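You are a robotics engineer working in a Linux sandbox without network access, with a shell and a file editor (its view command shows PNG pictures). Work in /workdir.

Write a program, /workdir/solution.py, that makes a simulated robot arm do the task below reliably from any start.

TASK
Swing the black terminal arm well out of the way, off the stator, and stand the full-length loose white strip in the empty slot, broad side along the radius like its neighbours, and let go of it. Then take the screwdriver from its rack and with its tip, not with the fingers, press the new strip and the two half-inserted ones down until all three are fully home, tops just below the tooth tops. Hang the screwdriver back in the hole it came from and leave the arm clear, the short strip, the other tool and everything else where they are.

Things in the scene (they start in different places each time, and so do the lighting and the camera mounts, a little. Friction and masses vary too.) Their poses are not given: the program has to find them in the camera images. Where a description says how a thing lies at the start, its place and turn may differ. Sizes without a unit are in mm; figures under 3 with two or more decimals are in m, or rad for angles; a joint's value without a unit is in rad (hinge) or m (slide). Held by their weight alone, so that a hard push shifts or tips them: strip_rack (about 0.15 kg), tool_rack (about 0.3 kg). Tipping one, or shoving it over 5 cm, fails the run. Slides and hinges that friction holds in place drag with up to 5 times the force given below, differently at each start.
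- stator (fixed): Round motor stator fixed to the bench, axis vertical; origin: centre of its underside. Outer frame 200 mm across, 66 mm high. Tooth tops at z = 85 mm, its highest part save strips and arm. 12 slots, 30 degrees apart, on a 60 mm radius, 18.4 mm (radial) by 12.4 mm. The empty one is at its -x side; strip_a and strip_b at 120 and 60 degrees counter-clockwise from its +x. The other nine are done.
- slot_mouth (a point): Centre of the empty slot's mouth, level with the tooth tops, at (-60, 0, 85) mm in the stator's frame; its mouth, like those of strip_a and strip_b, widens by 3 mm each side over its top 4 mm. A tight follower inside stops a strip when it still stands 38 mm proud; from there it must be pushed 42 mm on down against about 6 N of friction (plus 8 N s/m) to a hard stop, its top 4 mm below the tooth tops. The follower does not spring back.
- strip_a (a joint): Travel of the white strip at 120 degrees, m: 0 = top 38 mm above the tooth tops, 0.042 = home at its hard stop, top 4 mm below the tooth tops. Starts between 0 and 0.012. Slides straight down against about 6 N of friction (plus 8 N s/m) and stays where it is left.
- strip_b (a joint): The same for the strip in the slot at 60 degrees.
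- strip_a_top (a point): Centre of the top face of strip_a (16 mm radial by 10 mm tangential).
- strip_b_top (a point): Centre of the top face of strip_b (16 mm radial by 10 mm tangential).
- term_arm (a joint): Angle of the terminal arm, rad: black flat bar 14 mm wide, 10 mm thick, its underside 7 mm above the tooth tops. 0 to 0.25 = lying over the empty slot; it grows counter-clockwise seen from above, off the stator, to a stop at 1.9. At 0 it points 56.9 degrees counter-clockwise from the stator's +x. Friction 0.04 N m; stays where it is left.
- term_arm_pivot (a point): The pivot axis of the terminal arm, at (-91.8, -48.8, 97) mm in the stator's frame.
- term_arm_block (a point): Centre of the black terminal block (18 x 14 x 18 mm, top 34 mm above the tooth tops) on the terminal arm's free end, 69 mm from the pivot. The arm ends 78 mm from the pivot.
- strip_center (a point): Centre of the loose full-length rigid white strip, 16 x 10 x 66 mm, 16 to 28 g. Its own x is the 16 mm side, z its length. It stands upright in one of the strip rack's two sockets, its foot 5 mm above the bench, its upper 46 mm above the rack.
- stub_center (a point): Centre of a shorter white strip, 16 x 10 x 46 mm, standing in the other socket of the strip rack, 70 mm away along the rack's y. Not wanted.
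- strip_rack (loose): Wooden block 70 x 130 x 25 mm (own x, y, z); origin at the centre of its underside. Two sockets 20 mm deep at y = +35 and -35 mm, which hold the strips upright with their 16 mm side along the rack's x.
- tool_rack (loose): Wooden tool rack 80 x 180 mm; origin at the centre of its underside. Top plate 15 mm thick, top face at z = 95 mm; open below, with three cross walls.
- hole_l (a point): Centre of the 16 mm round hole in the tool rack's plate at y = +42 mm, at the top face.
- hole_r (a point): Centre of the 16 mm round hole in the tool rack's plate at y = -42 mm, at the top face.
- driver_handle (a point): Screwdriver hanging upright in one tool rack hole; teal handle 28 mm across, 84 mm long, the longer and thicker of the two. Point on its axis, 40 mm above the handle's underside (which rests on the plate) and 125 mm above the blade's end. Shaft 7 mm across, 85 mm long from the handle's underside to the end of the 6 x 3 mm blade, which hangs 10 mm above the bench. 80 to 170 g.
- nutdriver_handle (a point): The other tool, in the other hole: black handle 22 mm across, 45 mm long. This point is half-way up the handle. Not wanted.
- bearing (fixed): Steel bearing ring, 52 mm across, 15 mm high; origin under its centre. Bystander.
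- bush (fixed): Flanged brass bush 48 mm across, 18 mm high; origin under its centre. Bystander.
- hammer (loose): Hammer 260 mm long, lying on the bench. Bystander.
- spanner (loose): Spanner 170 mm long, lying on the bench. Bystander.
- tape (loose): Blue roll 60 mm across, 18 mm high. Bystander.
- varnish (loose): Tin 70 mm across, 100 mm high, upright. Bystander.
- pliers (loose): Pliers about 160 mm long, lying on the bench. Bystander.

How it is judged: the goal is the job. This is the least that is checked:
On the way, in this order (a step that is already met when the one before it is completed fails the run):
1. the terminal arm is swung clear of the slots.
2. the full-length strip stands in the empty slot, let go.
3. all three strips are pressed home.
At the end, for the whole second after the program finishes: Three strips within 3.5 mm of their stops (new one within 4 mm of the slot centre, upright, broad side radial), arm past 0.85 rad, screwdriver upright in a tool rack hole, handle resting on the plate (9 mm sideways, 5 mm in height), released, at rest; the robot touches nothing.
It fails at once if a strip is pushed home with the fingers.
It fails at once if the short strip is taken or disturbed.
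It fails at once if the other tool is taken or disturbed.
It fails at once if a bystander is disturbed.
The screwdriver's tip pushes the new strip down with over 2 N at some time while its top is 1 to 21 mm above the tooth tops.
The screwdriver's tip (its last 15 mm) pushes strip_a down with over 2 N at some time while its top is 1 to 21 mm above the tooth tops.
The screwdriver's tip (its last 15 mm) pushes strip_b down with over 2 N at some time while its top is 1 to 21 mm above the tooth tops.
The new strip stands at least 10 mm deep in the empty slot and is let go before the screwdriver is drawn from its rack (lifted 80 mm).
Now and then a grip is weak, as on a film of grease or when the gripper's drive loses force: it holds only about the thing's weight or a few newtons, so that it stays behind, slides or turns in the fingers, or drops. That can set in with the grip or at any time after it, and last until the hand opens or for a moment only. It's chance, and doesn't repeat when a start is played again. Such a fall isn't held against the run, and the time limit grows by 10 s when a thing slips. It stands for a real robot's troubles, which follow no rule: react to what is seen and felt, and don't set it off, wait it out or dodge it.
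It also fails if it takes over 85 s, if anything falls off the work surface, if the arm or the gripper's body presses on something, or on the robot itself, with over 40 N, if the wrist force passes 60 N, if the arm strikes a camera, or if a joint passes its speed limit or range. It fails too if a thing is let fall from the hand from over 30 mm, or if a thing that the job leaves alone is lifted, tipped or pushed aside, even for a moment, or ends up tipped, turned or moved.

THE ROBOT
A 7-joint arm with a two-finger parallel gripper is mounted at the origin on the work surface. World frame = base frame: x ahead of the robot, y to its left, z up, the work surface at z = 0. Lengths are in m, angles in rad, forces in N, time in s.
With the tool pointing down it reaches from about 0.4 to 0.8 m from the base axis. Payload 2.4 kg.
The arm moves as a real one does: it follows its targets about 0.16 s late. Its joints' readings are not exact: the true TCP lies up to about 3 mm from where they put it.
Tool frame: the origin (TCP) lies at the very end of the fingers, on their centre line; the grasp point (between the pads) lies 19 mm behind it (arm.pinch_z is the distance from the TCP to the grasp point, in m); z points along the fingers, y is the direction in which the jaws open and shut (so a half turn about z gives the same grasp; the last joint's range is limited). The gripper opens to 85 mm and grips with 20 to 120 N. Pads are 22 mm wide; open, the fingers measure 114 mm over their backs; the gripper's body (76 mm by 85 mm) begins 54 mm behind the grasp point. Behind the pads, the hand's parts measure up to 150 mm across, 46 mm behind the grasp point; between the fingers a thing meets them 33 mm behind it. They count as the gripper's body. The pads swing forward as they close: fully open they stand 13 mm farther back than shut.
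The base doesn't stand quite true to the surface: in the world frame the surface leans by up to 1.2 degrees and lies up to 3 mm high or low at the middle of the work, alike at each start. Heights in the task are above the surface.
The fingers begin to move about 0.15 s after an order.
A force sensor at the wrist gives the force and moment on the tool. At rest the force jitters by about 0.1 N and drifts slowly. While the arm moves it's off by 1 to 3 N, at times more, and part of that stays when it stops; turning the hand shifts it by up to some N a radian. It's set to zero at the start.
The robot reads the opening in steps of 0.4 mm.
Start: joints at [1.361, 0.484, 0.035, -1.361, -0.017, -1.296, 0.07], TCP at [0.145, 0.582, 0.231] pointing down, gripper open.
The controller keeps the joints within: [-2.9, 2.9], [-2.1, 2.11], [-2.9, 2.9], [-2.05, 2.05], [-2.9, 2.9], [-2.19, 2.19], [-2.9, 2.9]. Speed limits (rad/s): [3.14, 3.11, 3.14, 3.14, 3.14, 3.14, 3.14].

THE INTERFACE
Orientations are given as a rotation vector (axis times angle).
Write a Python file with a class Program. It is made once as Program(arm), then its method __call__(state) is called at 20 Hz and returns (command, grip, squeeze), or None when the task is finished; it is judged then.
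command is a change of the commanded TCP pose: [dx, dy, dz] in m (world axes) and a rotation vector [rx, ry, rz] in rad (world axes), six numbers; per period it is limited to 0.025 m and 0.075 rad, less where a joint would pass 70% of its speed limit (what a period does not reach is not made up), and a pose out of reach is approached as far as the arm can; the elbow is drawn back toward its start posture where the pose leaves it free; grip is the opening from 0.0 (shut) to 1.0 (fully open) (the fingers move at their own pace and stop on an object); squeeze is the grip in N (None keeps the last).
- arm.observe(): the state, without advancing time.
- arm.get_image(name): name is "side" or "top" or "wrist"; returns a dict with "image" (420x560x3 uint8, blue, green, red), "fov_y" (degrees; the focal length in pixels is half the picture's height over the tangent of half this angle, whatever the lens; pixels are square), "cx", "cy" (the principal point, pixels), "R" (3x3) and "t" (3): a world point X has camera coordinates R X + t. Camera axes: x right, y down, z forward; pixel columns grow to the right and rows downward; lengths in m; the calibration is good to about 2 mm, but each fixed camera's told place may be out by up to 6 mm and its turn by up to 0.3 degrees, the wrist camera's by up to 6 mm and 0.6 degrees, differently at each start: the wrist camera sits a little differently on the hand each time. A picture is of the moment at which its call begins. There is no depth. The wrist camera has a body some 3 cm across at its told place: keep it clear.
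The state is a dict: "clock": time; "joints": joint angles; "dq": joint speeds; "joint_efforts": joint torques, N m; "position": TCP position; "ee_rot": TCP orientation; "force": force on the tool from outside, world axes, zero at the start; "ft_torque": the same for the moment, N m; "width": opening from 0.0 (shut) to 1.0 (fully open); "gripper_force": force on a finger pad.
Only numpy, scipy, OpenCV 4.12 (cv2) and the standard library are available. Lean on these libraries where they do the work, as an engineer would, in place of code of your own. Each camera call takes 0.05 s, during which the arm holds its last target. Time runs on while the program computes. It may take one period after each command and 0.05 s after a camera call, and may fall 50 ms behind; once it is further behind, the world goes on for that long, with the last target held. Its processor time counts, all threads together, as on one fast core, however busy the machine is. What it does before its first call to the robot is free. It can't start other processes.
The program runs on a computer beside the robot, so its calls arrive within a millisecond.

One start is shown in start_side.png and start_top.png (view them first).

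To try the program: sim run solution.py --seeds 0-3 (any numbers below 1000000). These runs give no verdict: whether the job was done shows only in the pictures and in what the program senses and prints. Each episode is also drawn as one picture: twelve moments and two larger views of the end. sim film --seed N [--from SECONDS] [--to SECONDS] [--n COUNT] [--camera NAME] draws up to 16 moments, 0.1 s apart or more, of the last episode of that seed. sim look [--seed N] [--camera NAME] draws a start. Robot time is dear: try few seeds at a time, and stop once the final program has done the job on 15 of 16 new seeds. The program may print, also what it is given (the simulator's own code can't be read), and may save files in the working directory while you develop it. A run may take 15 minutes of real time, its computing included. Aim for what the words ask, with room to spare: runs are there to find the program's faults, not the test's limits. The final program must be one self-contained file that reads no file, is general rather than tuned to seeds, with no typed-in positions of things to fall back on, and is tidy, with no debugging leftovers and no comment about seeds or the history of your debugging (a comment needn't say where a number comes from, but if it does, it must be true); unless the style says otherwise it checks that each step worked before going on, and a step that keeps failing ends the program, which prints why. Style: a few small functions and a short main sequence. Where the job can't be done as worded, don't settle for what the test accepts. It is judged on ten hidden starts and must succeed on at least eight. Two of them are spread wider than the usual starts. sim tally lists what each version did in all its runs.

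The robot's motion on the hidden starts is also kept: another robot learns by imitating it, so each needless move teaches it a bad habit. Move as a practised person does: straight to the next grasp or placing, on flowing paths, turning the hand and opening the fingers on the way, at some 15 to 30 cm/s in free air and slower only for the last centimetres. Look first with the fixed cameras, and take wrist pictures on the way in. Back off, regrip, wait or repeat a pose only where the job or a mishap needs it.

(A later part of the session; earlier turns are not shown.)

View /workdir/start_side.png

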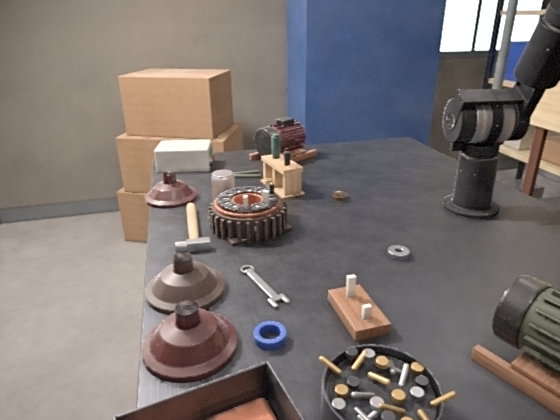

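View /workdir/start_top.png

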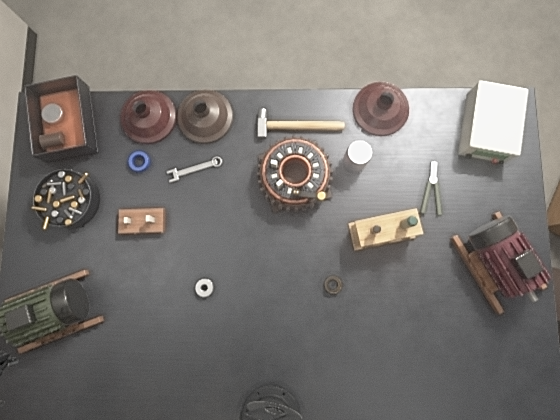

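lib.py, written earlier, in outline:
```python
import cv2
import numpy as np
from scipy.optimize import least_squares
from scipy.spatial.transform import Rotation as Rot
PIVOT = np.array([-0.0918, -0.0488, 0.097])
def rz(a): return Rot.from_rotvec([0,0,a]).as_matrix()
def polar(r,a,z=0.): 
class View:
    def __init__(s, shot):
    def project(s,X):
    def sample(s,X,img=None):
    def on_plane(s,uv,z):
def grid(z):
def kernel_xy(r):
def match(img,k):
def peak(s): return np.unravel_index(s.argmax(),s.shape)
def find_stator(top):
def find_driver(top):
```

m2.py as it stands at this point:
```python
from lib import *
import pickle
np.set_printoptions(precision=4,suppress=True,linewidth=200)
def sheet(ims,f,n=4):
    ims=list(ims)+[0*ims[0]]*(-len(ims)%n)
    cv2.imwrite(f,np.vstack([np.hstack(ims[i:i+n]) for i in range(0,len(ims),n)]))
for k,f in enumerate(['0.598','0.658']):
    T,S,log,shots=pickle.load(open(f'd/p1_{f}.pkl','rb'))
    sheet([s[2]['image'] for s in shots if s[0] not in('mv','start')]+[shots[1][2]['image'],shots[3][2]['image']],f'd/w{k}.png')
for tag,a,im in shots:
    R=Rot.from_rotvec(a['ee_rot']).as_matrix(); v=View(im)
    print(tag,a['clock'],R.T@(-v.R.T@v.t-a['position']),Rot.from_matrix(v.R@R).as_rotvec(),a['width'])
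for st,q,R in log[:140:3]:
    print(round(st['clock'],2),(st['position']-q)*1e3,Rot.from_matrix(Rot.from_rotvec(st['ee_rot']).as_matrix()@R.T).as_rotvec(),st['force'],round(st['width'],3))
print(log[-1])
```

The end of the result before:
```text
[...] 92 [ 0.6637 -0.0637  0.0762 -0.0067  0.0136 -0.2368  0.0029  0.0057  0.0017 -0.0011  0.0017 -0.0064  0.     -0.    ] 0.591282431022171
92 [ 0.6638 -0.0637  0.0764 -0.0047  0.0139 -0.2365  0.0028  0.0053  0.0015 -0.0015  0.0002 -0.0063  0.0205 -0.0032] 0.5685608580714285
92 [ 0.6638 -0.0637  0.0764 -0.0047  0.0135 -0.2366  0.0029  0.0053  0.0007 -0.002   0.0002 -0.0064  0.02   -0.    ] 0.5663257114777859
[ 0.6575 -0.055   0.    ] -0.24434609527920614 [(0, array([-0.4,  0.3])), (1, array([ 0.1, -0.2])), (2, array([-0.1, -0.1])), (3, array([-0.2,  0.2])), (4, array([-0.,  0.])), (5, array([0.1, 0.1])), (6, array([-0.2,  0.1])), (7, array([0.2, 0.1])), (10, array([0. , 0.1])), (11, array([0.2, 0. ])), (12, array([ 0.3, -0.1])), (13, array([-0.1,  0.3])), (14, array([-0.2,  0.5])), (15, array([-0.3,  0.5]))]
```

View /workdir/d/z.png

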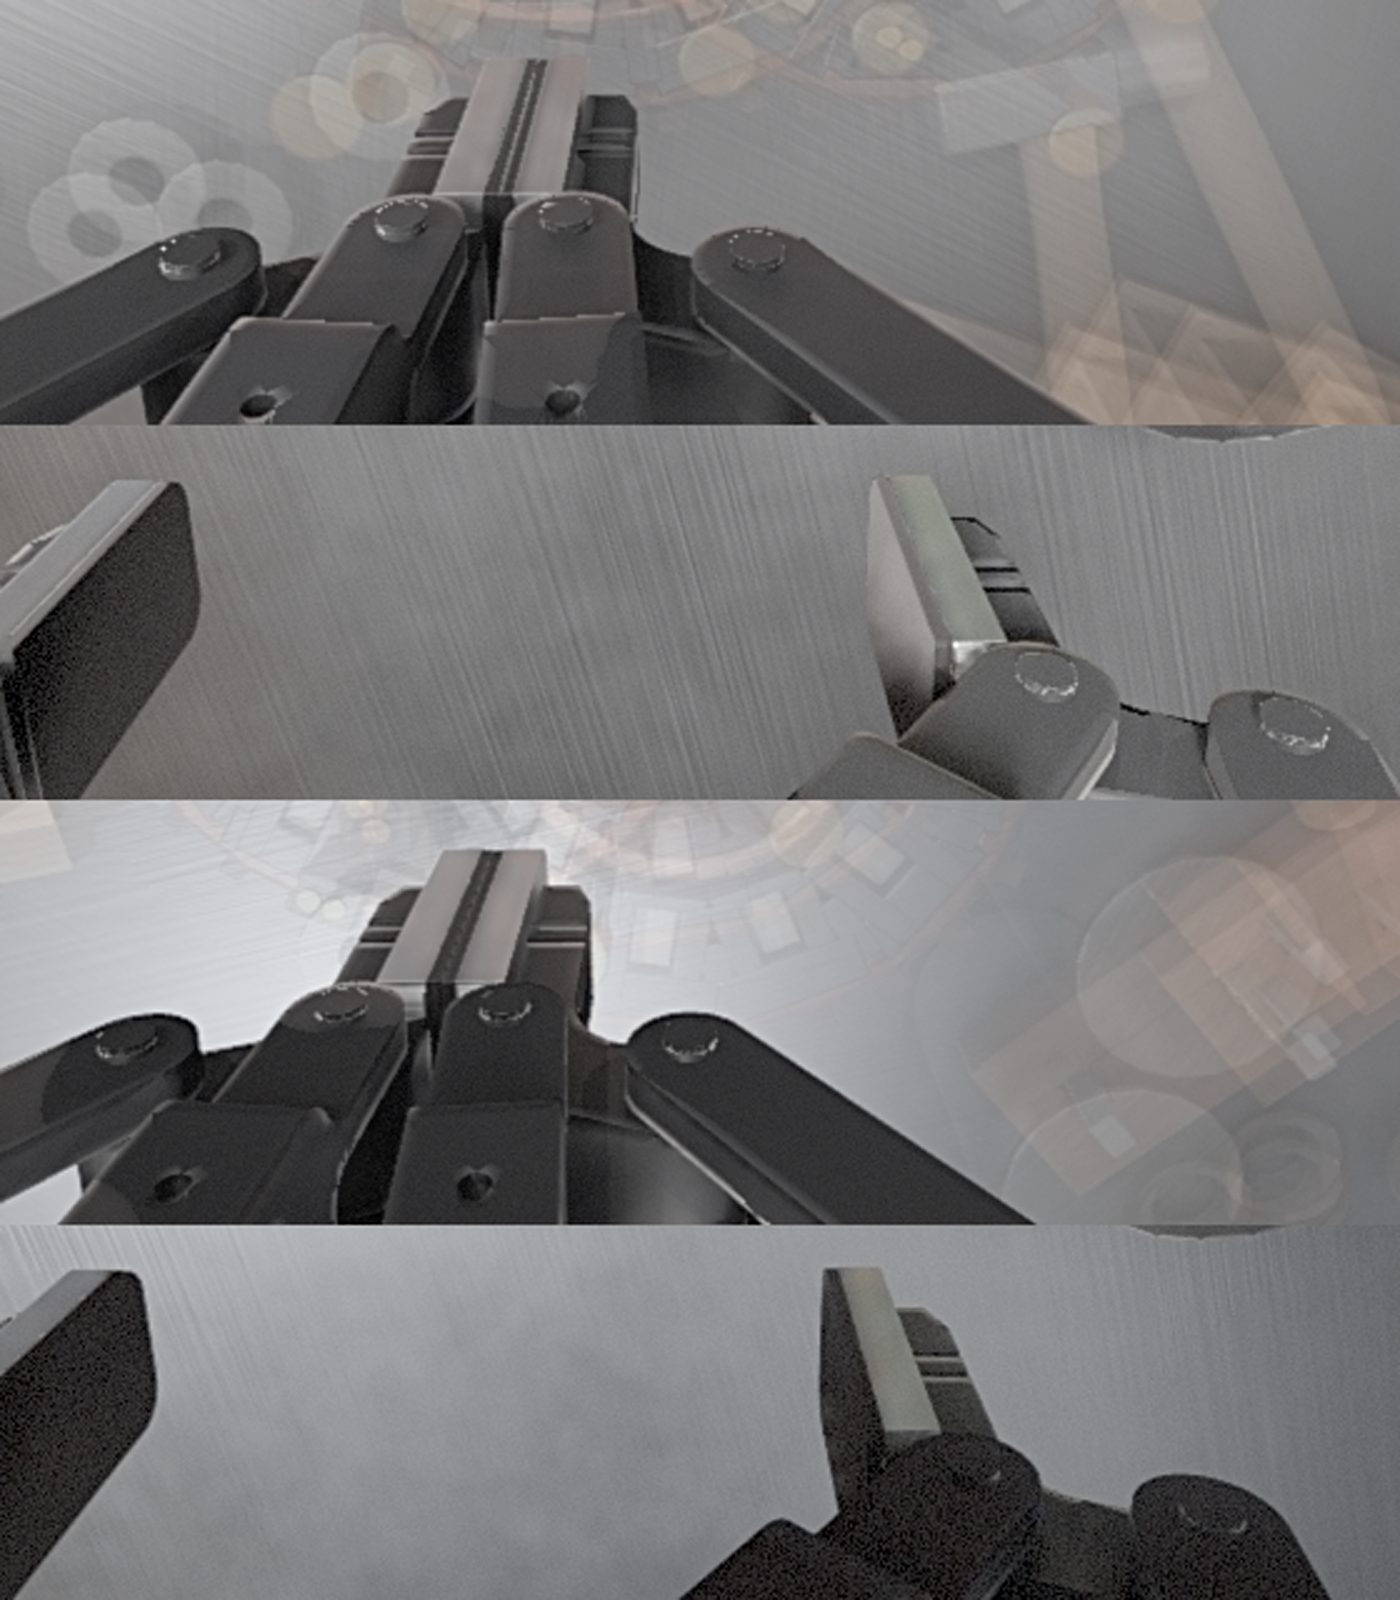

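```bash
cd /workdir; cat > fing.py <<'E'
from lib import *
import pickle
from scipy.ndimage import map_coordinates
np.set_printoptions(precision=2,suppress=True,linewidth=200)
o=pickle.load(open('d/ba.pkl','rb')); f=210/np.tan(np.radians(50.11218564)/2); c=np.array([275.3712,204.49])
segs={'Lcoup':[((10,313),(160,242)),((5,259),(105,224))],'Rcoup':[((820,249),(1070,412)),((755,233),(1020,415))],
'Lback':[((388,190),(418,120)),((338,172),(372,108))],'Rback':[((637,120),(637,190)),((591,108),(592,175))],
'Ltop':[((445,97),(460,97)),((402,88),(418,88))],'Rtop':[((592,96),(618,96)),((552,86),(575,86))],
'tip':[((490,58),(582,57)),((450,51),(540,51))],'Lcap':[((208,228),(228,228)),((148,215),(168,214))],'Rcap':[((745,227),(765,227)),((680,213),(700,213))],
'seam':[((536,65),(501,188)),((490,57),(443,178))],
'Lfol':[((322,252),(345,218)),((262,240),(295,203))],'Lweb':[((272,264),(310,259)),((208,252),(245,246))]}
for n,ss in segs.items():
  for k in (0,1):
    x,R0,o0=o[k]; R=Rot.from_rotvec(x[9:12]).as_matrix()@R0; O=o0+x[6:9]
    g=o['im%d'%k][:170].mean(2); a,b=(np.array(ss[k])+.5)/2.5-.5
    if n!='seam':
        t=np.linspace(0,1,15); d=(b-a)/np.linalg.norm(b-a); nn=np.array([-d[1],d[0]]); s=np.arange(-3,3.01,.1)
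        P=(a+t[:,None]*(b-a))[:,None]+s[:,None]*nn
        I=lambda P:map_coordinates(g,P.T[::-1],order=3,mode='nearest').T
        e=s[abs(I(P+nn*.7)-I(P-nn*.7)).argmax(1)]; q=np.polyfit(t,e,1); a,b=a+nn*q[1],b+nn*q.sum()
    r=[]
    for X in ((.011,) if n in('tip','seam') else (.0065,.0135,.0195)):
        for p in (a,b):
            d=np.append((p+[0,250]-c)/f,1)@R; r.append((O+d*(X-O[0])/d[0])*1e3)
    print(n,k,*r)
E
python3 fing.py
```

```text
Lcoup 0 [  6.5  -43.18 -50.25] [  6.5  -34.25 -38.96] [ 13.5  -36.56 -59.71] [ 13.5  -28.57 -49.59] [ 19.5  -30.88 -67.81] [ 19.5  -23.69 -58.71]
Lcoup 1 [  6.5  -41.74 -45.05] [  6.5  -35.78 -37.53] [ 13.5 -34.6 -55.2] [ 13.5  -29.27 -48.47] [ 19.5  -28.49 -63.9 ] [ 19.5  -23.69 -57.84]
Rcoup 0 [  6.5   33.33 -41.43] [  6.5   51.3  -64.04] [ 13.5   31.93 -51.8 ] [ 13.5   48.02 -72.05] [ 19.5   30.73 -60.7 ] [ 19.5   45.2  -78.91]
Rcoup 1 [  6.5   33.01 -40.22] [  6.5   53.46 -65.88] [ 13.5   32.34 -50.88] [ 13.5   50.66 -73.86] [ 19.5   31.77 -60.01] [ 19.5   48.26 -80.7 ]
Lback 0 [  6.5  -13.19 -29.24] [  6.5  -13.12 -13.15] [ 13.5   -9.71 -40.9 ] [ 13.5   -9.65 -26.5 ] [ 19.5   -6.74 -50.89] [ 19.5   -6.68 -37.94]
Lback 1 [  6.5  -13.91 -27.36] [  6.5  -13.91 -11.89] [ 13.5   -9.68 -39.36] [ 13.5   -9.68 -25.51] [ 19.5   -6.06 -49.64] [ 19.5   -6.05 -37.17]
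Rback 0 [  6.5   13.81 -13.23] [  6.5   14.11 -29.62] [ 13.5   14.46 -26.57] [ 13.5   14.72 -41.24] [ 19.5   15.01 -38.  ] [ 19.5   15.25 -51.2 ]
Rback 1 [  6.5   13.65 -11.7 ] [  6.5   15.13 -28.15] [ 13.5   15.   -25.34] [ 13.5   16.33 -40.06] [ 19.5   16.16 -37.02] [ 19.5   17.36 -50.28]
Ltop 0 [  6.5  -11.33  -7.4 ] [ 6.5  -9.54 -6.56] [ 13.5   -8.05 -21.34] [ 13.5   -6.45 -20.59] [ 19.5   -5.24 -33.3 ] [ 19.5   -3.8  -32.62]
Ltop 1 [  6.5  -11.91  -6.12] [ 6.5  -9.98 -5.26] [ 13.5   -7.88 -20.34] [ 13.5   -6.16 -19.57] [ 19.5   -4.44 -32.52] [ 19.5   -2.88 -31.83]
Rtop 0 [ 6.5   7.69 -6.13] [ 6.5  11.1  -6.24] [ 13.5    8.97 -20.21] [ 13.5   12.03 -20.31] [ 19.5   10.08 -32.28] [ 19.5   12.83 -32.37]
Rtop 1 [ 6.5   7.94 -5.05] [ 6.5  11.02 -5.03] [ 13.5    9.89 -19.38] [ 13.5   12.65 -19.36] [ 19.5   11.56 -31.66] [ 19.5   14.04 -31.64]
tip 0 [11.   -5.86 -3.63] [11.    6.33 -3.95]
tip 1 [11.   -5.8  -3.31] [11.    6.3  -3.35]
Lcap 0 [  6.5  -30.45 -36.2 ] [  6.5  -28.34 -36.23] [ 13.5  -25.17 -47.13] [ 13.5  -23.27 -47.15] [ 19.5  -20.64 -56.5 ] [ 19.5  -18.93 -56.52]
Lcap 1 [  6.5  -32.14 -35.52] [  6.5  -29.95 -35.56] [ 13.5  -26.   -46.67] [ 13.5  -24.05 -46.7 ] [ 19.5  -20.75 -56.22] [ 19.5  -18.99 -56.25]
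Rcap 0 [  6.5   26.08 -37.31] [  6.5   28.15 -37.62] [ 13.5   25.44 -48.12] [ 13.5   27.29 -48.4 ] [ 19.5   24.89 -57.39] [ 19.5   26.56 -57.64]
Rcap 1 [  6.5   25.32 -35.83] [  6.5   27.47 -35.89] [ 13.5   25.46 -46.94] [ 13.5   27.38 -46.99] [ 19.5   25.57 -56.47] [ 19.5   27.31 -56.52]
seam 0 [11.    0.59 -6.54] [ 11.     0.67 -36.48]
seam 1 [11.    0.01 -5.83] [ 11.     0.19 -36.27]
Lfol 0 [  6.5  -16.37 -41.45] [  6.5  -15.76 -35.36] [ 13.5  -12.56 -51.82] [ 13.5  -12.01 -46.38] [ 19.5   -9.29 -60.72] [ 19.5   -8.8  -55.82]
Lfol 1 [  6.5  -18.   -40.61] [  6.5  -17.16 -33.38] [ 13.5  -13.34 -51.23] [ 13.5  -12.59 -44.75] [ 19.5   -9.35 -60.33] [ 19.5   -8.67 -54.5 ]
Lweb 0 [  6.5  -21.38 -42.87] [  6.5  -18.06 -41.56] [ 13.5  -17.05 -53.1 ] [ 13.5  -14.07 -51.92] [ 19.5  -13.33 -61.87] [ 19.5  -10.66 -60.81]
Lweb 1 [  6.5  -22.75 -42.59] [  6.5  -19.45 -41.39] [ 13.5 -17.6 -53. ] [ 13.5  -14.64 -51.93] [ 19.5  -13.18 -61.92] [ 19.5  -10.52 -60.96]
```

```bash
cd /workdir; cat > solution.py <<'E'
"""Fit a strip into a stator and press three strips home with a screwdriver.

Poses are 4x4 matrices, lengths in m. Steps that take time are generators of robot commands.
"""
import cv2
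import numpy as np
from numpy.linalg import inv, norm
from scipy.optimize import approx_fprime, least_squares
from scipy.spatial.transform import Rotation

cv2.setNumThreads(1)

TEETH, HOME, PROUD = 0.085, 0.081, 0.123    # heights: tooth tops, a strip's top at home and as set
SLOT_RADIUS = 0.06
NEW, STRIP_A, STRIP_B = np.radians([180, 120, 60])
DONE_SLOTS = np.radians([0, 30, 90, 150, 210, 240, 270, 300, 330])
PIVOT, ARM_ZERO = np.array([-0.0918, -0.0488, 0.0]), np.radians(56.9)
STRIP_LENGTH, STRIP_TOP, STUB_TOP, RACK_TOP, SOCKET = 0.066, 0.071, 0.051, 0.025, 0.035
DRIVER_LENGTH, DRIVER_TOP, PLATE = 0.169, 0.179, 0.095
STRIP_BITE, DRIVER_BITE = 0.022, 0.046      # how far the fingers reach down past a thing's top
OPENING = 0.085
FAST, TURN_RATE, PERIOD = 0.27, 1.1, 0.05
TRIES = 3
DOWN = np.diag([1.0, -1.0, -1.0, 1.0])


class Failure(Exception):
    """A step cannot be completed."""


# ---------------------------------------------------------------- geometry

def pose(x=0.0, y=0.0, z=0.0, yaw=0.0, pitch=0.0, roll=0.0):
    T = np.eye(4)
    T[:3, :3] = cv2.Rodrigues(np.array([0.0, 0.0, yaw]))[0] @ cv2.Rodrigues(np.array([roll, pitch, 0.0]))[0]
    T[:3, 3] = x, y, z
    return T


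def apply(T, points):
    return np.asarray(points) @ T[:3, :3].T + T[:3, 3]


def polar(radius, angle, z=0.0):
    return np.stack(np.broadcast_arrays(radius * np.cos(angle), radius * np.sin(angle), z), -1)


def difference(A, B):
    """Shift and rotation vector, in world axes, that lead from pose A to pose B."""
    return np.r_[B[:3, 3] - A[:3, 3], Rotation.from_matrix(B[:3, :3] @ A[:3, :3].T).as_rotvec()]


def advance(T, step):
    T = T.copy()
    T[:3, 3] += step[:3]
    T[:3, :3] = Rotation.from_rotvec(step[3:]).as_matrix() @ T[:3, :3]
    return T


def edges(corners, spacing):
    """A polyline cut into short segments; in a picture the brighter side lies to their left."""
    corners, pieces = np.asarray(corners, float), []
    for a, b in zip(corners, corners[1:]):
        line = np.linspace(a, b, max(round(norm(b - a) / spacing), 1) + 1)
        pieces.append(np.stack([line[:-1], line[1:]], 1))
    return np.concatenate(pieces)


def rectangle(length, width, spacing):
    signs = np.array([[1, 1, 0], [-1, 1, 0], [-1, -1, 0], [1, -1, 0], [1, 1, 0]])
    return edges(signs * [length / 2, width / 2, 0], spacing)


def slot_face(angle, z):
    return apply(pose(*polar(SLOT_RADIUS, angle, z), angle), STRIP_FACE)


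STRIP_FACE = rectangle(0.016, 0.010, 0.0035)
RACK_FACE = rectangle(0.070, 0.130, 0.006) + [0, 0, RACK_TOP]
DONE_FACES = np.concatenate([slot_face(angle, HOME) for angle in DONE_SLOTS])
HANDLE_RIM = edges(polar(0.0135, np.linspace(0, 2 * np.pi, 37), -0.004), 1)
SHUT_HAND = np.concatenate([edges(np.array(line) / 1000, 0.0012) for line in (
    [(11, -37, -53.9), (11, -31, -46.3)], [(11, 31, -46.3), (11, 46, -65.2)],           # outer links
    [(11, -27, -43.5), (11, -25, -43.5)], [(11, 25, -43.5), (11, 27, -43.5)],           # their ends
    [(6.5, -13.5, -27), (6.5, -13.5, -13)], [(5, 13.5, -12), (-2, 13.5, -12)],          # finger backs
    [(6.5, -11, -5.8), (6.5, -9, -5.8)], [(6.5, 8, -5.8), (6.5, 11, -5.8)],             # their ends
    [(11, -5, -3.5), (11, 5, -3.5)],                                                    # pad ends
    [(11, -1.2, -25), (11, -1.2, -8)], [(11, 1.2, -8), (11, 1.2, -25)])])               # pad seam


# ---------------------------------------------------------------- pictures

class View:
    """A picture, split into colours, with the pose of the camera that took it."""

    def __init__(self, shot, correction=np.eye(4)):
        self.blue, self.green, self.red = cv2.split(shot["image"].astype(np.float32))
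        self.focal = len(self.blue) / 2 / np.tan(np.radians(shot["fov_y"]) / 2)
        self.centre = np.array([shot["cx"], shot["cy"]])
        self.to_camera = correction @ np.vstack([np.column_stack([shot["R"], shot["t"]]), [0, 0, 0, 1]])

    def project(self, points, to_camera=None):
        local = apply(self.to_camera if to_camera is None else to_camera, points)
        return local[..., :2] / local[..., 2:] * self.focal + self.centre

    def colours(self, points):
        pixels = self.project(points)
        return [sample(plane, pixels) for plane in (self.blue, self.green, self.red)]


def sample(picture, pixels):
    return cv2.remap(picture, pixels.astype(np.float32), None, cv2.INTER_LINEAR,
                     borderMode=cv2.BORDER_REPLICATE)


def middles_and_normals(segments):
    along = segments[:, 1] - segments[:, 0]
    return segments.mean(1), along[:, ::-1] * [1, -1] / norm(along, axis=1, keepdims=True)


def contrast(picture, pixels, normals, gap=1.0):
    inside = ((pixels > 2) & (pixels < np.array(picture.shape[::-1]) - 3)).all(-1)
    return (sample(picture, pixels + gap * normals) - sample(picture, pixels - gap * normals)) * inside


def best_shift(picture, segments, reach):
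    """The shift within reach, in pixels, that best lays an outline on a picture, and its score (to 1)."""
    middles, normals = middles_and_normals(segments)
    stride = 1 + reach // 12
    shifts = np.mgrid[-reach:reach + 1:stride, -reach:reach + 1:stride].reshape(2, -1).T
    scores = np.tanh(contrast(picture, middles + shifts[:, None], normals, 1.5) / 25).mean(1)
    return shifts[scores.argmax()], scores.max()


def nearest_edges(picture, segments, reach):
    """For each segment: the strongest edge point across it, its normal and a weight."""
    middles, normals = middles_and_normals(segments)
    offsets = np.arange(-reach, reach + 0.1, 0.2)
    strength = contrast(picture, middles + offsets[:, None, None] * normals, normals)
    return (middles + offsets[strength.argmax(0), None] * normals, normals,
            np.clip(strength.max(0) / 25 - 0.2, 0, 1))


def fit(outlines, pictures, spread, reach):
    """Parameters, 0 +- spread beforehand, that lay outlines(parameters) on the pictures, and the score."""
    spread, x = np.array(spread), np.zeros(len(spread))
    shifts = [best_shift(p, o, reach)[0] for p, o in zip(pictures, outlines(x))]
    for across in (4, 3, 2):
        found = [nearest_edges(p, o + s, across) for p, o, s in zip(pictures, outlines(x * spread), shifts)]
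        points, normals, weights = map(np.concatenate, zip(*found))

        def misfit(x):
            middles = np.concatenate(outlines(x * spread)).mean(1)
            return np.r_[((middles - points) * normals).sum(1) * weights, np.tile(x / 2, 4)]

        now, slope = misfit(x), approx_fprime(x, misfit, 1e-4)
        x = x + least_squares(lambda dx: now + slope @ dx, 0 * x, lambda dx: slope.copy(),
                              loss="soft_l1" if across == 4 else "cauchy", max_nfev=12).x
        shifts = [0] * len(pictures)
    return x * spread, np.mean([best_shift(p, o, 0)[1] for p, o in zip(pictures, outlines(x * spread))])


def refine(thing, outline, views, pictures, spread, reach):
    """A thing's pose, corrected by fitting its outline (spread: as the arguments of pose)."""
    x, score = fit(lambda x: [v.project(apply(thing @ pose(*x), outline)) for v in views],
                   pictures, spread, reach)
    return thing @ pose(*x), score


# ---------------------------------------------------------------- first look, from above

CELL = 0.003


def bench_grid(z):
    x, y = np.mgrid[0.2:0.9:CELL, -0.6:0.6:CELL]
    return np.dstack([x, y, np.full_like(x, z)])


def peak(grid, score):
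    return grid[np.unravel_index(score.argmax(), score.shape)][:2]


def spot_stator(top):
    """Its place from the two copper rings, its turn from the white strips and the brass pivot."""
    grid = bench_grid(HOME)
    _, green, red = top.colours(grid)
    radius = np.hypot(*np.mgrid[-33:34, -33:34]) * CELL
    rings = sum(np.exp(-((radius - r) / 0.005) ** 2) for r in (0.041, 0.087))
    score = cv2.matchTemplate(red - green, rings.astype(np.float32), cv2.TM_CCOEFF_NORMED)
    if score.max() < 0.4:
        raise Failure("the stator is not to be seen")
    centre = np.r_[peak(grid[33:, 33:], score), 0]
    yaws = np.radians(np.arange(-180, 180))[:, None]
    white = top.colours(centre + polar(SLOT_RADIUS, yaws + DONE_SLOTS, HOME))[0]
    cap = polar(norm(PIVOT), yaws + np.arctan2(PIVOT[1], PIVOT[0]), 0.105) + polar(0.006, np.arange(6.0))
    blue, green, _ = top.colours(centre + cap)
    return pose(*centre, yaws[np.argmax(white.mean(1) + (1.5 * green - blue).mean(1)), 0])


def spot_driver(top):
    """A teal spot with wood around it."""
    grid = bench_grid(DRIVER_TOP - 0.01)
    blue, green, red = top.colours(grid)
    wood = cv2.blur(((red - blue > 15) & (red > 130)).astype(np.float32), (25, 25))
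    score = cv2.GaussianBlur(green - red, (0, 0), 1.7) * np.minimum(4 * wood, 1)
    if score.max() < 5:
        raise Failure("the screwdriver is not to be seen")
    return pose(*peak(grid, score))


def spot_rack(top, others):
    """A reddish rectangle of the strip rack's size, within reach and away from the other things."""
    grid = bench_grid(RACK_TOP)
    _, green, red = top.colours(grid)
    wood = np.clip((red - green) / (red + 20) / 0.12, 0, 1) * (red > 90)
    wood = cv2.morphologyEx(wood, cv2.MORPH_CLOSE, np.ones((7, 7)))
    free = np.all([norm(grid - T[:3, 3], axis=2) > 0.12 for T in others], 0) & (norm(grid, axis=2) < 0.85)
    patch = np.dstack([*np.mgrid[-30:31, -30:31] * CELL, np.zeros((61, 61))])
    yaws, scores = np.radians(np.arange(-90, 90, 6)), []
    for yaw in yaws:
        outside = (abs(apply(pose(yaw=-yaw), patch)[..., :2]) - [0.035, 0.065]).max(2)
        face, rim = outside < 0, (outside > 0.002) & (outside < 0.016)
        scores.append(cv2.filter2D(wood, -1, face / face.sum() - rim / rim.sum()) * free)
    best = np.argmax([score.max() for score in scores])
    if scores[best].max() < 0.25:
        raise Failure("the strip rack is not to be seen")
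    return pose(*peak(grid, scores[best]), 0, yaws[best])


# ---------------------------------------------------------------- close looks, from the wrist

def locate_stator(stator, views, hand_views, mount):
    """Fit the stator and the shut fingers together: the stator's pose and the camera's correction."""
    def outlines(x):
        correction, faces = pose(*x[6:]), apply(stator @ pose(*x[:6]), DONE_FACES)
        return ([views[0].project(SHUT_HAND, correction @ mount)]
                + [v.project(faces, correction @ v.to_camera) for v in views])

    pictures = [np.mean([v.green for v in hand_views], 0)] + [v.blue for v in views]
    spread = [0.01, 0.01, 0.005, 0.04, 0.015, 0.015] + [0.004] * 3 + [0.006] * 3
    x, score = fit(outlines, pictures, spread, 34)
    print("stator", np.round(x, 4), score)
    if score < 0.4:
        raise Failure("the wrist camera cannot make out the stator")
    return stator @ pose(*x[:6]), pose(*x[6:])


def on_bench(thing, stator):
    """A thing's rough pose, set down square on the surface that the stator stands on."""
    local = inv(stator) @ thing
    return stator @ pose(local[0, 3], local[1, 3], 0, np.arctan2(local[1, 0], local[0, 0]))


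def locate_strip(rack, view):
    """The pose of the long strip's top face."""
    rack, score = refine(rack, RACK_FACE, [view], [view.red - view.blue], [0.01, 0.01, 0.002, 0.08], 30)

    def match(y, z):
        return best_shift(view.blue, view.project(apply(rack @ pose(0, y, z), STRIP_FACE)), 2)[1]

    side = max((SOCKET, -SOCKET), key=lambda y: match(y, STRIP_TOP) + match(-y, STUB_TOP))
    print("rack", score, [(match(y, STRIP_TOP), match(-y, STUB_TOP)) for y in (side, -side)])
    top, score = refine(rack @ pose(0, side, STRIP_TOP), STRIP_FACE, [view], [view.blue], [0.001, 0.001], 2)
    print("strip", score, (inv(rack) @ top)[:3, 3])
    return top


def locate_driver(top, view):
    top, score = refine(top, HANDLE_RIM, [view], [2 * np.maximum(view.green - view.red, 0)],
                        [0.01, 0.01, 0.001], 45)
    print("driver", score)
    return top


# ---------------------------------------------------------------- the hand

class Hand:
    """Moves the TCP as a sum of smooth strokes, which overlap to round the corners."""

    def __init__(self, arm):
        self.arm = arm
        self.sense(arm.observe())
        self.base = self.sent = self.goal = self.pose
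        self.strokes = []
        self.opening, self.squeeze = OPENING, 40.0
        self.correction = np.eye(4)

    def sense(self, state):
        self.clock, self.force, self.width = state["clock"], state["force"], state["width"] * OPENING
        self.pose = advance(np.eye(4), np.r_[state["position"], state["ee_rot"]])

    def look(self):
        self.sense(self.arm.observe())
        view = View(self.arm.get_image("wrist"), self.correction)
        self.mount = view.to_camera @ self.pose
        return view

    def command(self, target):
        step = difference(self.sent, target)
        step /= max(1, norm(step[:3]) / 0.024, norm(step[3:]) / 0.072)
        self.sent = advance(self.sent, step)
        return step, self.opening / OPENING, self.squeeze

    def progress(self, start, span, ramp):
        """The share of a stroke that is done: steady speed between two smooth ramps."""
        def run(t):
            u = np.clip(t / ramp, 0, 1)
            return ramp * (u ** 3 - u ** 4 / 2) + max(t - ramp, 0)
        t = self.clock + PERIOD - start
        return (run(t) - run(t - span)) / span

    def aim(self, goal, speed=FAST):
        step = difference(self.goal, goal)
        span = max(norm(step[:3]) / speed, norm(step[3:]) / TURN_RATE, 0.15)
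        self.strokes.append((step, (self.clock, span, min(0.2 + speed, span + 0.1))))
        self.goal = goal

    def follow(self, until=0.0):
        """Go on until the last stroke has only this far left to go."""
        left = np.inf
        while left > until + 1e-6:
            while len(self.strokes) > 1 and self.progress(*self.strokes[0][1]) > 1 - 1e-9:
                self.base = advance(self.base, self.strokes.pop(0)[0])
            target = self.base
            for step, timing in self.strokes:
                share = self.progress(*timing)
                target = advance(target, share * step)
            left = (1 - share) * max(norm(step[:3]), 0.15 * norm(step[3:]))
            yield self.command(target)

    def move(self, goal, speed=FAST, until=0.0):
        self.aim(goal, speed)
        yield from self.follow(until)

    def nudge(self, shift):
        self.base = self.goal = advance(self.sent, np.r_[shift, 0, 0, 0])
        self.strokes = []
        return self.command(self.goal)

    def wait(self, seconds):
        for _ in range(round(seconds / PERIOD)):
            yield self.command(self.goal)

    def grip(self, opening, squeeze):
        self.opening, self.squeeze = opening, squeeze
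        yield from self.wait(0.25)
        for _ in range(20):
            before = self.width
            yield from self.wait(PERIOD)
            if abs(self.width - before) < 0.0003:
                break


# ---------------------------------------------------------------- the steps

def above(thing, z):
    return thing @ pose(z=z) @ DOWN


def approach_stator(hand, stator):
    hand.opening = 0.0
    hand.aim(above(stator @ pose(-0.025, -0.005), 0.215))
    views = []
    for left in (0.28, 0.2, 0.12, 0.04, 0.01):
        yield from hand.follow(left)
        views.append(hand.look())
    hand.aim(above(stator @ pose(-0.035, -0.015), 0.145), 0.15)
    for left in (0.05, 0.02, 0.002):
        yield from hand.follow(left)
        views.append(hand.look())
    stator, hand.correction = locate_stator(stator, views[-5:], views, hand.mount)
    return stator


def swing_arm(hand, stator):
    arc = [stator @ pose(*PIVOT + polar(0.06, ARM_ZERO + a)) for a in np.linspace(-0.47, 1.2, 7)]
    yield from hand.move(above(arc[0], 0.098), 0.15, 0.004)
    for point in arc[1:]:
        yield from hand.move(above(point, 0.098), 0.09, 0.008)
    yield from hand.follow(0.001)
    yield from hand.move(above(arc[-1] @ pose(0.006, 0.006), 0.16), until=0.025)


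def fetch_strip(hand, rack):
    near = min((rack @ pose(0, y) for y in (SOCKET, -SOCKET)), key=lambda T: norm((T - hand.pose)[:3, 3]))
    hand.aim(above(near, 0.15))
    for left in (0.19, 0.14):
        yield from hand.follow(left)
        hand.look()
    hand.opening = 0.034
    yield from hand.follow(0.008)
    top = locate_strip(rack, hand.look())
    yield from hand.move(above(top, 0.015), 0.2, 0.008)
    hand.look()
    yield from hand.move(above(top, -STRIP_BITE), 0.1)
    yield from hand.grip(0.0, 40)
    print("strip width", hand.width)
    hand.look()
    yield from hand.move(above(top, 0.11), until=0.09)


def stand_strip(hand, stator):
    slot = stator @ pose(-SLOT_RADIUS)
    hand.aim(above(slot, 0.19))
    yield from hand.follow(0.15)
    hand.look()
    yield from hand.follow(0.015)
    hand.look()
    yield from hand.move(above(slot, TEETH + STRIP_LENGTH - STRIP_BITE + 0.008), 0.15, 0.002)
    hand.look()
    yield from hand.move(above(slot, PROUD - STRIP_BITE + 0.001), 0.035)
    yield from hand.grip(0.03, 40)
    yield from hand.move(above(slot, 0.22), until=0.06)
    hand.look()


def fetch_driver(hand, driver):
    top = driver @ pose(z=DRIVER_TOP)
    hand.opening = 0.055
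    hand.aim(above(top, 0.045))
    yield from hand.follow(0.2)
    hand.look()
    yield from hand.follow(0.004)
    top = locate_driver(top, hand.look())
    yield from hand.move(above(top, 0.01), 0.15, 0.008)
    top2 = locate_driver(top, hand.look())
    print((inv(top) @ top2)[:3, 3])
    top = top2
    yield from hand.move(above(top, -DRIVER_BITE), 0.12)
    yield from hand.grip(0.0, 100)
    print("driver width", hand.width)
    hand.look()
    yield from hand.move(above(top, 0.105), 0.2, 0.03)
    hand.look()
    return top


def press(hand, stator, angle):
    slot = stator @ pose(*polar(SLOT_RADIUS, angle))
    reach = DRIVER_LENGTH - DRIVER_BITE
    yield from hand.move(above(slot, PROUD + reach + 0.02), until=0.005)
    yield from hand.move(above(slot, PROUD + reach + 0.004), 0.08)
    hand.look()
    zero = hand.force
    drag = []
    for _ in range(100):
        tip = apply(inv(slot) @ hand.pose, [0, 0, reach])
        f = hand.force - zero
        print(round(hand.clock, 2), (tip * 1000).round(1), round(apply(inv(slot) @ hand.sent, [0, 0, reach])[2] * 1000, 1), f.round(1))
        if tip[2] > HOME + 0.004:
            drag.append(f[2])
        elif f[2] > np.median(drag[-6:]) + 6:
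            break
        if f[2] > 38:
            break
        yield hand.nudge(-slot[:3, 2] * PERIOD * np.clip((tip[2] - HOME - 0.002) * 2.5, 0.007, 0.035))
    yield from hand.move(above(slot, PROUD + reach + 0.02), 0.2, 0.02)
    hand.look()


def hang_driver(hand, top):
    yield from hand.move(above(top, 0.105), until=0.01)
    yield from hand.move(above(top, 0.05), 0.15, 0.002)
    hand.look()
    yield from hand.move(above(top, -DRIVER_BITE + 0.001), 0.08)
    yield from hand.grip(0.055, 40)
    yield from hand.move(above(top, 0.05))
    hand.look()


def job(hand):
    top = View(hand.arm.get_image("top"))
    stator, driver = spot_stator(top), spot_driver(top)
    rack = spot_rack(top, [stator, driver])
    hand.sense(hand.arm.observe())
    stator = yield from approach_stator(hand, stator)
    yield from swing_arm(hand, stator)
    yield from fetch_strip(hand, on_bench(rack, stator))
    yield from stand_strip(hand, stator)
    home = yield from fetch_driver(hand, on_bench(driver, stator))
    for angle in (NEW, STRIP_A, STRIP_B):
        yield from press(hand, stator, angle)
    yield from hang_driver(hand, home)


class Program:
    def __init__(self, arm):
        self.hand = Hand(arm)
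        self.steps = job(self.hand)

    def __call__(self, state):
        self.hand.sense(state)
        try:
            return next(self.steps, None)
        except Failure as failure:
            print("Stopped:", failure)
            return None
E
cat > devtail.py <<'E'

import pickle as _pk, time as _tm
class _Arm:
    def __init__(s,a): s.a=a; s.shots=[]
    def observe(s): return s.a.observe()
    def get_image(s,n):
        st=s.a.observe(); im=s.a.get_image(n); s.shots.append((n,st,im,s.where())); return im
_P=Program
class Program(_P):
    def __init__(s,arm):
        s.A=_Arm(arm); s.log=[]; super().__init__(s.A)
        import sys
        def where():
            f=sys._getframe(2); n=[]
            while f and f.f_code.co_name!='__call__': n.append(f.f_code.co_name); f=f.f_back
            return '/'.join(x for x in n[::-1] if x not in('job','look'))
        s.A.where=where
    def __call__(s,st):
        try: r=super().__call__(st)
        except Exception:
            import traceback; print(traceback.format_exc()); r=None
        g=s.steps; n=[]
        while g is not None and hasattr(g,'gi_code'): n.append(g.gi_code.co_name); g=g.gi_yieldfrom
        if s.steps.gi_frame: s.loc={k:v for k,v in s.steps.gi_frame.f_locals.items() if isinstance(v,np.ndarray)}
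        s.log.append((st,s.hand.sent,'/'.join(n[1:])))
        if r is None:
            f='d/r_%04d.pkl'%(int(abs(s.A.shots[0][2]['t'][0])*1e7)%10000); print(f, st['clock'])
            _pk.dump((s.A.shots,s.log,s.hand.correction,s.loc),open(f,'wb'))
        return r
E
cat > run.sh <<'E'
cat solution.py devtail.py $2 > dev.py; sim run dev.py --seeds $1
E
cat > t1.py <<'E'
from solution import *
import pickle,time
np.set_printoptions(precision=4,suppress=True,linewidth=200)
for f in ['0.598','0.658']:
    T,S,log,shots=pickle.load(open(f'd/p1_{f}.pkl','rb'))
    t=time.time();top=View(T); s=spot_stator(top); d=spot_driver(top); r=spot_rack(top,[s,d]);print(time.time()-t)
    V=[View(x[2]) for x in shots]; a=shots[2][1]; mount=V[2].to_camera@advance(np.eye(4),np.r_[a['position'],a['ee_rot']])
    t=time.time();s,c=locate_stator(s,[V[i] for i in (1,4,2,14,16)],V[1:9],mount); print(time.time()-t)
    print(apply(s,[0,0,.081]),inv(c@mount)[:3,3]-inv(mount)[:3,3],s[:3,2])
    for i in (19,21): print(locate_strip(on_bench(r,s),View(shots[i][2],c))[:3,3])
    for i in (26,28,30): print(locate_driver(on_bench(d,s)@pose(z=DRIVER_TOP),View(shots[i][2],c))[:3,3])
E
OMP_NUM_THREADS=1 python3 t1.py
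```

```text
0.16610169410705566
stator [-0.0047  0.0021 -0.0017 -0.005   0.018   0.0092  0.0014  0.0036 -0.0005 -0.0087 -0.0044 -0.0032] 0.9493844
0.0406033992767334
[0.5925 0.1346 0.0793] [ 0.0033 -0.0014  0.0014] [0.0202 0.0005 0.9998]
rack 0.8779432 [(np.float32(0.9992744), np.float32(0.9997277)), (np.float32(0.3523584), np.float32(0.16677347))]
strip 0.9993589 [-0.0004  0.0353  0.071 ]
[0.456  0.4337 0.0713]
rack 0.8482063 [(np.float32(0.9965607), np.float32(0.9980091)), (np.float32(0.2610458), np.float32(0.08924447))]
strip 0.99772286 [-0.0001  0.0352  0.071 ]
[0.4559 0.4335 0.0708]
driver 0.5853135
[ 0.4445 -0.2957  0.1801]
driver 0.62416613
[ 0.4446 -0.2955  0.1798]
driver 0.6198897
[ 0.4448 -0.295   0.1798]
0.14935302734375
stator [ 0.0047 -0.0083 -0.0032  0.0068  0.0206 -0.0059 -0.0052  0.002  -0.0008 -0.0069  0.0018 -0.0042] 0.73394305
0.02814650535583496
[ 0.6633 -0.0631  0.0778] [0.0017 0.0053 0.0013] [0.0215 0.0009 0.9998]
rack 0.8752913 [(np.float32(0.9934559), np.float32(0.99966323)), (np.float32(0.019105036), np.float32(0.5608875))]
strip 0.9938326 [-0.0002 -0.0346  0.071 ]
[ 0.4527 -0.3055  0.073 ]
rack 0.85442084 [(np.float32(0.9730295), np.float32(0.99918073)), (np.float32(0.021539956), np.float32(0.43172115))]
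strip 0.96744096 [ 0.0002 -0.0346  0.071 ]
[ 0.453  -0.3055  0.0726]
driver 0.28570095
[0.6141 0.2664 0.1764]
driver 0.28380838
[0.6132 0.2655 0.1764]
driver 0.31225002
[0.6128 0.2656 0.1762]
```

```bash
cd /workdir; time sh run.sh 2
```

```text
seed 2: ran (37.33 s, 0.12 s of it while the program computed)
  peaks (forces smoothed over 0.04 s; joint_speed as a share of its limit): {'wrist_N': 50.41, 'joint_speed': 0.23}
  printed:
    stator [-0.0082 -0.0014 -0.0009  0.0128  0.0173  0.001  -0.0011  0.0046  0.0033
      0.0048  0.0115  0.0013] 0.88096315
    rack 0.8071353 [(np.float32(0.9975778), np.float32(0.997688)), (np.float32(0.32528377), np.float32(0.28910613))]
    strip 0.9976606 [ 0.00026759 -0.03449486  0.071     ]
    strip width 0.008758782201405153
    driver 0.6403113
    driver 0.7335328
    [-0.0002351   0.00024116 -0.00025118]
    driver width 0.025878220140515225
    19.38 [  0.2  -0.8 130. ] 127.0 [0. 0. 0.]
    19.48 [ 1.000e-01 -5.000e-01  1.278e+02] 125.3 [ 0.1 -0.2  0.6]
    19.52 [  0.4  -0.3 127.5] 123.5 [ 0.2 -0.2  1. ]
    19.57 [  0.7   0.  126.9] 121.8 [ 0.1 -0.   0.8]
    19.62 [  0.8   0.2 125.7] 120.0 [ 0.  -0.4  0.7]
    19.68 [  0.7   0.2 124.1] 118.3 [ 0.1 -0.3  0.8]
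    19.73 [  0.4   0.2 122.3] 116.5 [-0.  -0.5  1. ]
    19.77 [  0.3   0.2 120.4] 114.8 [ 0.2 -0.3  0.9]
    19.82 [  0.5   0.2 118.9] 113.0 [-0.1 -0.1  6.7]
    19.88 [  0.9   0.3 117.6] 111.3 [-0.2  0.1  6.8]
    19.93 [  1.    0.4 116.1] 109.5 [-0.4 -0.1  6.7]
    19.98 [  0.9   0.3 114.3] 107.8 [-0.1 -0.5  7. ]
    20.02 [  0.8   0.3 112.3] 106.0 [-0.1 -0.3  7.1]
    20.07 [  0.6   0.3 110.4] 104.3 [-0.  -0.5  6.9]
    20.12 [  0.5   0.3 108.5] 102.5 [ 0.  -0.4  6.6]
    20.18 [  0.5   0.3 106.6] 100.8 [ 0.1 -0.3  6.7]
    20.23 [  0.4   0.3 104.8] 99.0 [ 0.3 -0.1  6.5]
    20.27 [  0.4   0.2 103. ] 97.3 [ 0.1 -0.4  6.7]
    20.32 [  0.4   0.2 101.2] 95.5 [ 0.2 -0.7  7. ]
    20.38 [ 0.3  0.2 99.4] 93.8 [ 0.2 -0.6  6.5]
    20.43 [ 0.3  0.2 97.6] 92.0 [-0.1 -0.6  7. ]
    20.48 [ 0.3  0.2 95.9] 90.3 [ 0.2 -0.5  7. ]
    20.52 [ 0.3  0.2 94.1] 88.6 [-0.2 -0.6  6.5]
    20.57 [ 0.3  0.2 92.4] 87.3 [-0.  -0.6  6.4]
    20.62 [ 0.2  0.2 90.7] 86.1 [-0.2 -0.6  6.6]
    20.68 [ 0.2  0.2 89.1] 85.1 [ 0.  -0.5  6.7]
    20.73 [ 0.2  0.2 87.7] 84.4 [ 0.3 -0.6  6.5]
    20.77 [ 0.2  0.1 86.6] 83.8 [-0.  -0.6  6.6]
    20.82 [ 0.2  0.1 85.6] 83.3 [-0.4 -0.8  6.8]
    20.88 [ 0.2  0.2 84.9] 83.0 [ 0.  -1.   6.7]
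    20.93 [ 0.2  0.2 84.3] 82.6 [-0.  -0.9  6.8]
    20.98 [ 0.2  0.2 83.8] 82.3 [ 0.1 -1.   6.7]
    21.02 [ 0.2  0.2 83.4] 81.9 [ 0.  -0.8  6.8]
    21.07 [ 0.3  0.2 83.1] 81.6 [ 0.1 -1.   6.8]
    21.12 [ 0.3  0.2 82.7] 81.2 [-0.1 -1.3  6.8]
    21.18 [ 0.3  0.2 82.4] 80.9 [-0.2 -1.1  6.8]
    21.23 [ 0.3  0.2 82. ] 80.5 [-0.4 -1.2  6.8]
    21.27 [ 0.3  0.2 81.6] 80.2 [-0.2 -1.   6.7]
    21.32 [ 0.3  0.2 81.3] 79.8 [-0.  -1.1  6.8]
    21.38 [ 0.3  0.3 80.9] 79.5 [-0.1 -1.   6.6]
    21.43 [ 0.3  0.3 80.5] 79.1 [-0.1 -1.2  6.7]
    21.48 [ 0.3  0.3 80.2] 78.8 [-0.1 -1.   6.6]
    21.52 [ 0.2  0.3 79.8] 78.4 [-0.1 -1.3  6.7]
    21.57 [ 0.2  0.3 79.5] 78.1 [-0.3 -1.3  6.6]
    21.62 [ 0.2  0.3 79.1] 77.7 [-0.1 -1.2  6.6]
    21.68 [ 0.2  0.3 78.8] 77.4 [-0.1 -1.4  6.7]
    21.73 [ 0.2  0.3 78.4] 77.0 [ 0.  -1.3  6.7]
    21.77 [ 0.3  0.3 78.1] 76.7 [-0.2 -1.3  8.6]
    21.82 [ 0.4  0.3 78. ] 76.3 [-0.1 -1.5 10.3]
    21.88 [ 0.6  0.3 77.9] 76.0 [-0.1 -1.6 11.5]
    21.93 [ 0.8  0.3 77.9] 75.6 [-0.4 -1.4 12.4]
    21.98 [ 1.1  0.3 77.8] 75.3 [-0.3 -1.6 13.9]
    23.38 [ -0.3   0.7 130.4] 127.0 [0. 0. 0.]
    23.48 [-2.000e-01  1.000e-01  1.281e+02] 125.3 [-0.1 -0.4  0.1]
    23.52 [2.000e-01 1.000e-01 1.277e+02] 123.5 [-0.2 -0.5  0.5]
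    23.57 [  0.6   0.2 127.1] 121.8 [ 0.2 -0.4  0.7]
    23.62 [  0.8   0.2 125.9] 120.0 [ 0.2 -0.3  0.4]
    23.68 [7.000e-01 1.000e-01 1.242e+02] 118.3 [ 0.2 -0.1  0.5]
    23.73 [ 6.000e-01 -1.000e-01  1.224e+02] 116.5 [-0.  -0.5  0.3]
    23.77 [  0.4   0.  120.5] 114.8 [ 0.4 -0.1  0.4]
    23.82 [3.000e-01 1.000e-01 1.186e+02] 113.0 [ 0.  -0.6  0.3]
    23.88 [3.000e-01 1.000e-01 1.168e+02] 111.3 [ 0.1 -0.5  0.2]
    23.93 [  0.3   0.2 115.1] 109.5 [-0.2 -0.6  0.1]
    23.98 [  0.7   0.2 114.2] 107.8 [-0.8 -0.6 11.8]
    24.02 [  1.1   0.2 113.5] 106.0 [-1.9 -0.4 12.3]
    24.07 [  1.1   0.2 112.2] 104.3 [-1.6 -0.8 12.4]
    24.12 [  1.1   0.2 110.6] 102.5 [-1.3 -0.5 12.6]
    24.18 [  1.1   0.2 108.8] 100.8 [-1.2 -0.5 12.4]
    24.23 [  1.1   0.2 107. ] 99.0 [-1.5 -0.8 12.7]
    24.27 [  1.1   0.2 105.2] 97.3 [-1.6 -0.8 12.3]
    24.32 [1.100e+00 1.000e-01 1.034e+02] 95.5 [-1.7 -0.6 12.5]
    24.38 [1.100e+00 1.000e-01 1.017e+02] 93.8 [-1.6 -0.8 12.3]
    24.43 [ 1.1  0.1 99.9] 92.0 [-1.9 -0.8 12.4]
    24.48 [ 1.1  0.1 98.2] 90.3 [-1.6 -0.9 12.7]
    24.52 [ 1.1  0.1 96.4] 88.5 [-1.8 -1.  12.4]
    24.57 [ 1.1  0.1 94.7] 86.8 [-1.5 -1.  12.4]
    24.62 [ 1.1  0.1 92.9] 85.4 [-1.5 -0.8 12.4]
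    24.68 [ 1.1  0.1 91.2] 84.1 [-1.6 -1.1 12.3]
    24.73 [ 1.   0.1 89.6] 83.1 [-1.7 -0.9 12. ]
    24.77 [ 1.   0.1 88.1] 82.3 [-1.5 -0.6 12.2]
    24.82 [ 1.   0.  86.9] 81.6 [-1.7 -0.6 12.1]
    24.88 [ 1.   0.  85.8] 81.1 [-1.4 -0.7 12.3]
    24.93 [ 1.  0. 85.] 80.8 [-1.5 -0.6 12.1]
    24.98 [ 1.   0.  84.3] 80.4 [-1.6 -0.7 12.2]
    25.02 [ 1.   0.  83.8] 80.1 [-1.6 -0.6 11.8]
    25.07 [ 1.   0.  83.4] 79.7 [-1.6 -0.9 12. ]
    25.12 [ 1.  0. 83.] 79.4 [-1.5 -0.6 12.1]
    25.18 [ 1.   0.  82.6] 79.0 [-1.7 -0.7 11.8]
    25.23 [ 1.   0.  82.3] 78.7 [-1.8 -0.6 11.9]
    25.27 [ 1.   0.  81.9] 78.3 [-1.7 -0.9 12.1]
    25.32 [ 1.   0.  81.6] 78.0 [-1.7 -0.8 11.8]
    25.38 [ 1.   0.  81.2] 77.6 [-1.8 -0.7 11.9]
    25.43 [ 1.   0.  80.9] 77.3 [-1.8 -0.8 12.1]
    25.48 [ 1.   0.  80.5] 76.9 [-2.1 -0.9 12.2]
    25.52 [ 1.   0.  80.2] 76.6 [-1.8 -0.8 12.3]
    25.57 [ 1.   0.  79.8] 76.2 [-1.8 -1.  12.2]
    25.62 [ 1.   0.  79.5] 75.9 [-1.9 -0.7 12.1]
    25.68 [ 1.   0.  79.1] 75.5 [-1.7 -0.9 12.2]
    25.73 [ 1.   0.  78.8] 75.2 [-1.8 -0.8 12.2]
    25.77 [ 1.  -0.  78.4] 74.8 [-1.9 -0.9 12.1]
    25.82 [ 1.   0.  78.1] 74.5 [-1.9 -0.9 12.1]
    25.88 [ 1.1  0.  77.8] 74.1 [-1.6 -0.9 14.9]
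    25.93 [ 1.2  0.  77.7] 73.8 [-1.9 -0.8 15.8]
    25.98 [ 1.3  0.  77.7] 73.4 [-2.3 -1.1 17.4]
    26.02 [ 1.4  0.  77.6] 73.1 [-2.5 -0.8 19. ]
    27.48 [ -0.5   0.9 130.8] 127.0 [0. 0. 0.]
    27.57 [ -0.5   1.  128.3] 125.3 [-0.  -0.3  0.3]
    27.62 [ -0.2   1.2 127.8] 123.5 [-0.  -0.2  0.7]
    27.68 [  0.2   1.4 127.1] 121.8 [ 0.2 -0.2  1. ]
    27.73 [  0.3   1.5 125.8] 120.0 [0.  0.3 1.1]
    27.77 [  0.2   1.3 124.2] 118.3 [0.  0.  0.7]
    27.82 [  0.2   1.  122.3] 116.5 [-0.4 -0.   0.5]
    27.88 [  0.2   0.6 120.4] 114.8 [-0.2 -0.3  0.6]
    27.93 [  0.2   0.4 118.6] 113.0 [-0.   0.1  0.3]
    27.98 [  0.3   0.2 116.8] 111.3 [0.2 0.1 0.7]
    28.02 [3.00e-01 1.00e-01 1.15e+02] 109.5 [ 0.1 -0.   0.7]
    28.07 [ 4.000e-01 -1.000e-01  1.133e+02] 107.8 [-0.   0.1  0.8]
    28.12 [  0.6  -0.2 112. ] 106.0 [-0.5  0.2 12.5]
    28.18 [  1.1  -0.2 111.3] 104.3 [-1.1  0.5 12.3]
    28.23 [  1.3  -0.2 110.4] 102.5 [-1.4  0.5 13. ]
    28.27 [  1.4  -0.2 109. ] 100.8 [-2.   0.6 13. ]
    28.32 [  1.4  -0.3 107.4] 99.0 [-2.   0.5 13.1]
    28.38 [  1.5  -0.3 105.6] 97.3 [-1.6  1.2 13. ]
    28.43 [  1.6  -0.4 103.9] 95.5 [-1.4  1.1 13. ]
    28.48 [  1.6  -0.5 102.1] 93.8 [-1.3  1.3 12.8]
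    28.52 [  1.6  -0.5 100.3] 92.0 [-1.6  1.2 12.8]
    28.57 [ 1.6 -0.5 98.6] 90.3 [-1.7  1.1 12.9]
    28.62 [ 1.6 -0.5 96.8] 88.5 [-1.5  1.1 12.5]
    28.68 [ 1.6 -0.5 95.1] 86.8 [-1.3  0.9 12.9]
    28.73 [ 1.6 -0.5 93.3] 85.3 [-1.4  1.  12.9]
    28.77 [ 1.6 -0.5 91.6] 84.0 [-1.8  1.2 12.7]
    28.82 [ 1.6 -0.5 89.9] 82.9 [-1.6  1.  12.8]
    28.88 [ 1.6 -0.5 88.4] 82.0 [-1.6  1.3 12.6]
    28.93 [ 1.6 -0.5 87.1] 81.4 [-1.7  1.3 12.5]
    28.98 [ 1.6 -0.5 86. ] 80.8 [-1.4  1.1 12.6]
    29.02 [ 1.6 -0.5 85.1] 80.5 [-1.7  1.  12.4]
    29.07 [ 1.6 -0.5 84.4] 80.1 [-1.6  0.8 12.6]
    29.12 [ 1.6 -0.5 83.9] 79.8 [-1.6  0.8 12.4]
    29.18 [ 1.6 -0.5 83.4] 79.4 [-1.8  0.9 12.7]
    29.23 [ 1.6 -0.5 83.1] 79.1 [-1.8  0.5 12.7]
    29.27 [ 1.6 -0.5 82.7] 78.7 [-1.7  0.7 12.3]
    29.32 [ 1.6 -0.5 82.3] 78.4 [-1.7  0.8 12.3]
    29.38 [ 1.6 -0.5 82. ] 78.0 [-1.7  0.9 12.8]
    29.43 [ 1.6 -0.5 81.6] 77.7 [-1.6  0.7 12.6]
    29.48 [ 1.6 -0.5 81.3] 77.3 [-1.6  0.9 12.7]
    29.52 [ 1.5 -0.5 80.9] 77.0 [-1.8  0.7 12.7]
    29.57 [ 1.5 -0.5 80.6] 76.6 [-1.8  0.6 12.5]
    29.62 [ 1.6 -0.5 80.2] 76.3 [-1.8  0.4 12.6]
    29.68 [ 1.6 -0.5 79.9] 75.9 [-1.9  0.6 12.7]
    29.73 [ 1.6 -0.6 79.5] 75.6 [-2.   0.8 12.9]
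    29.77 [ 1.5 -0.5 79.2] 75.2 [-2.   0.8 12.5]
    29.82 [ 1.5 -0.5 78.8] 74.9 [-1.8  0.7 12.4]
    29.88 [ 1.5 -0.5 78.5] 74.5 [-1.9  0.3 12.6]
    29.93 [ 1.5 -0.5 78.1] 74.2 [-1.9  0.4 12.5]
    29.98 [ 1.5 -0.5 77.8] 73.8 [-2.   0.4 12.7]
    30.02 [ 1.7 -0.5 77.6] 73.5 [-2.1  0.3 16.1]
    30.07 [ 1.8 -0.5 77.6] 73.1 [-2.2  0.3 16.8]
    30.12 [ 1.9 -0.5 77.5] 72.8 [-2.6  0.4 18.7]
    d/r_1068.pkl 35.975
seed 2 drawn, picture: /workdir/pics/film_11_2.png
1 run

real	1m1.084s
user	0m0.027s
sys	0m0.014s
```

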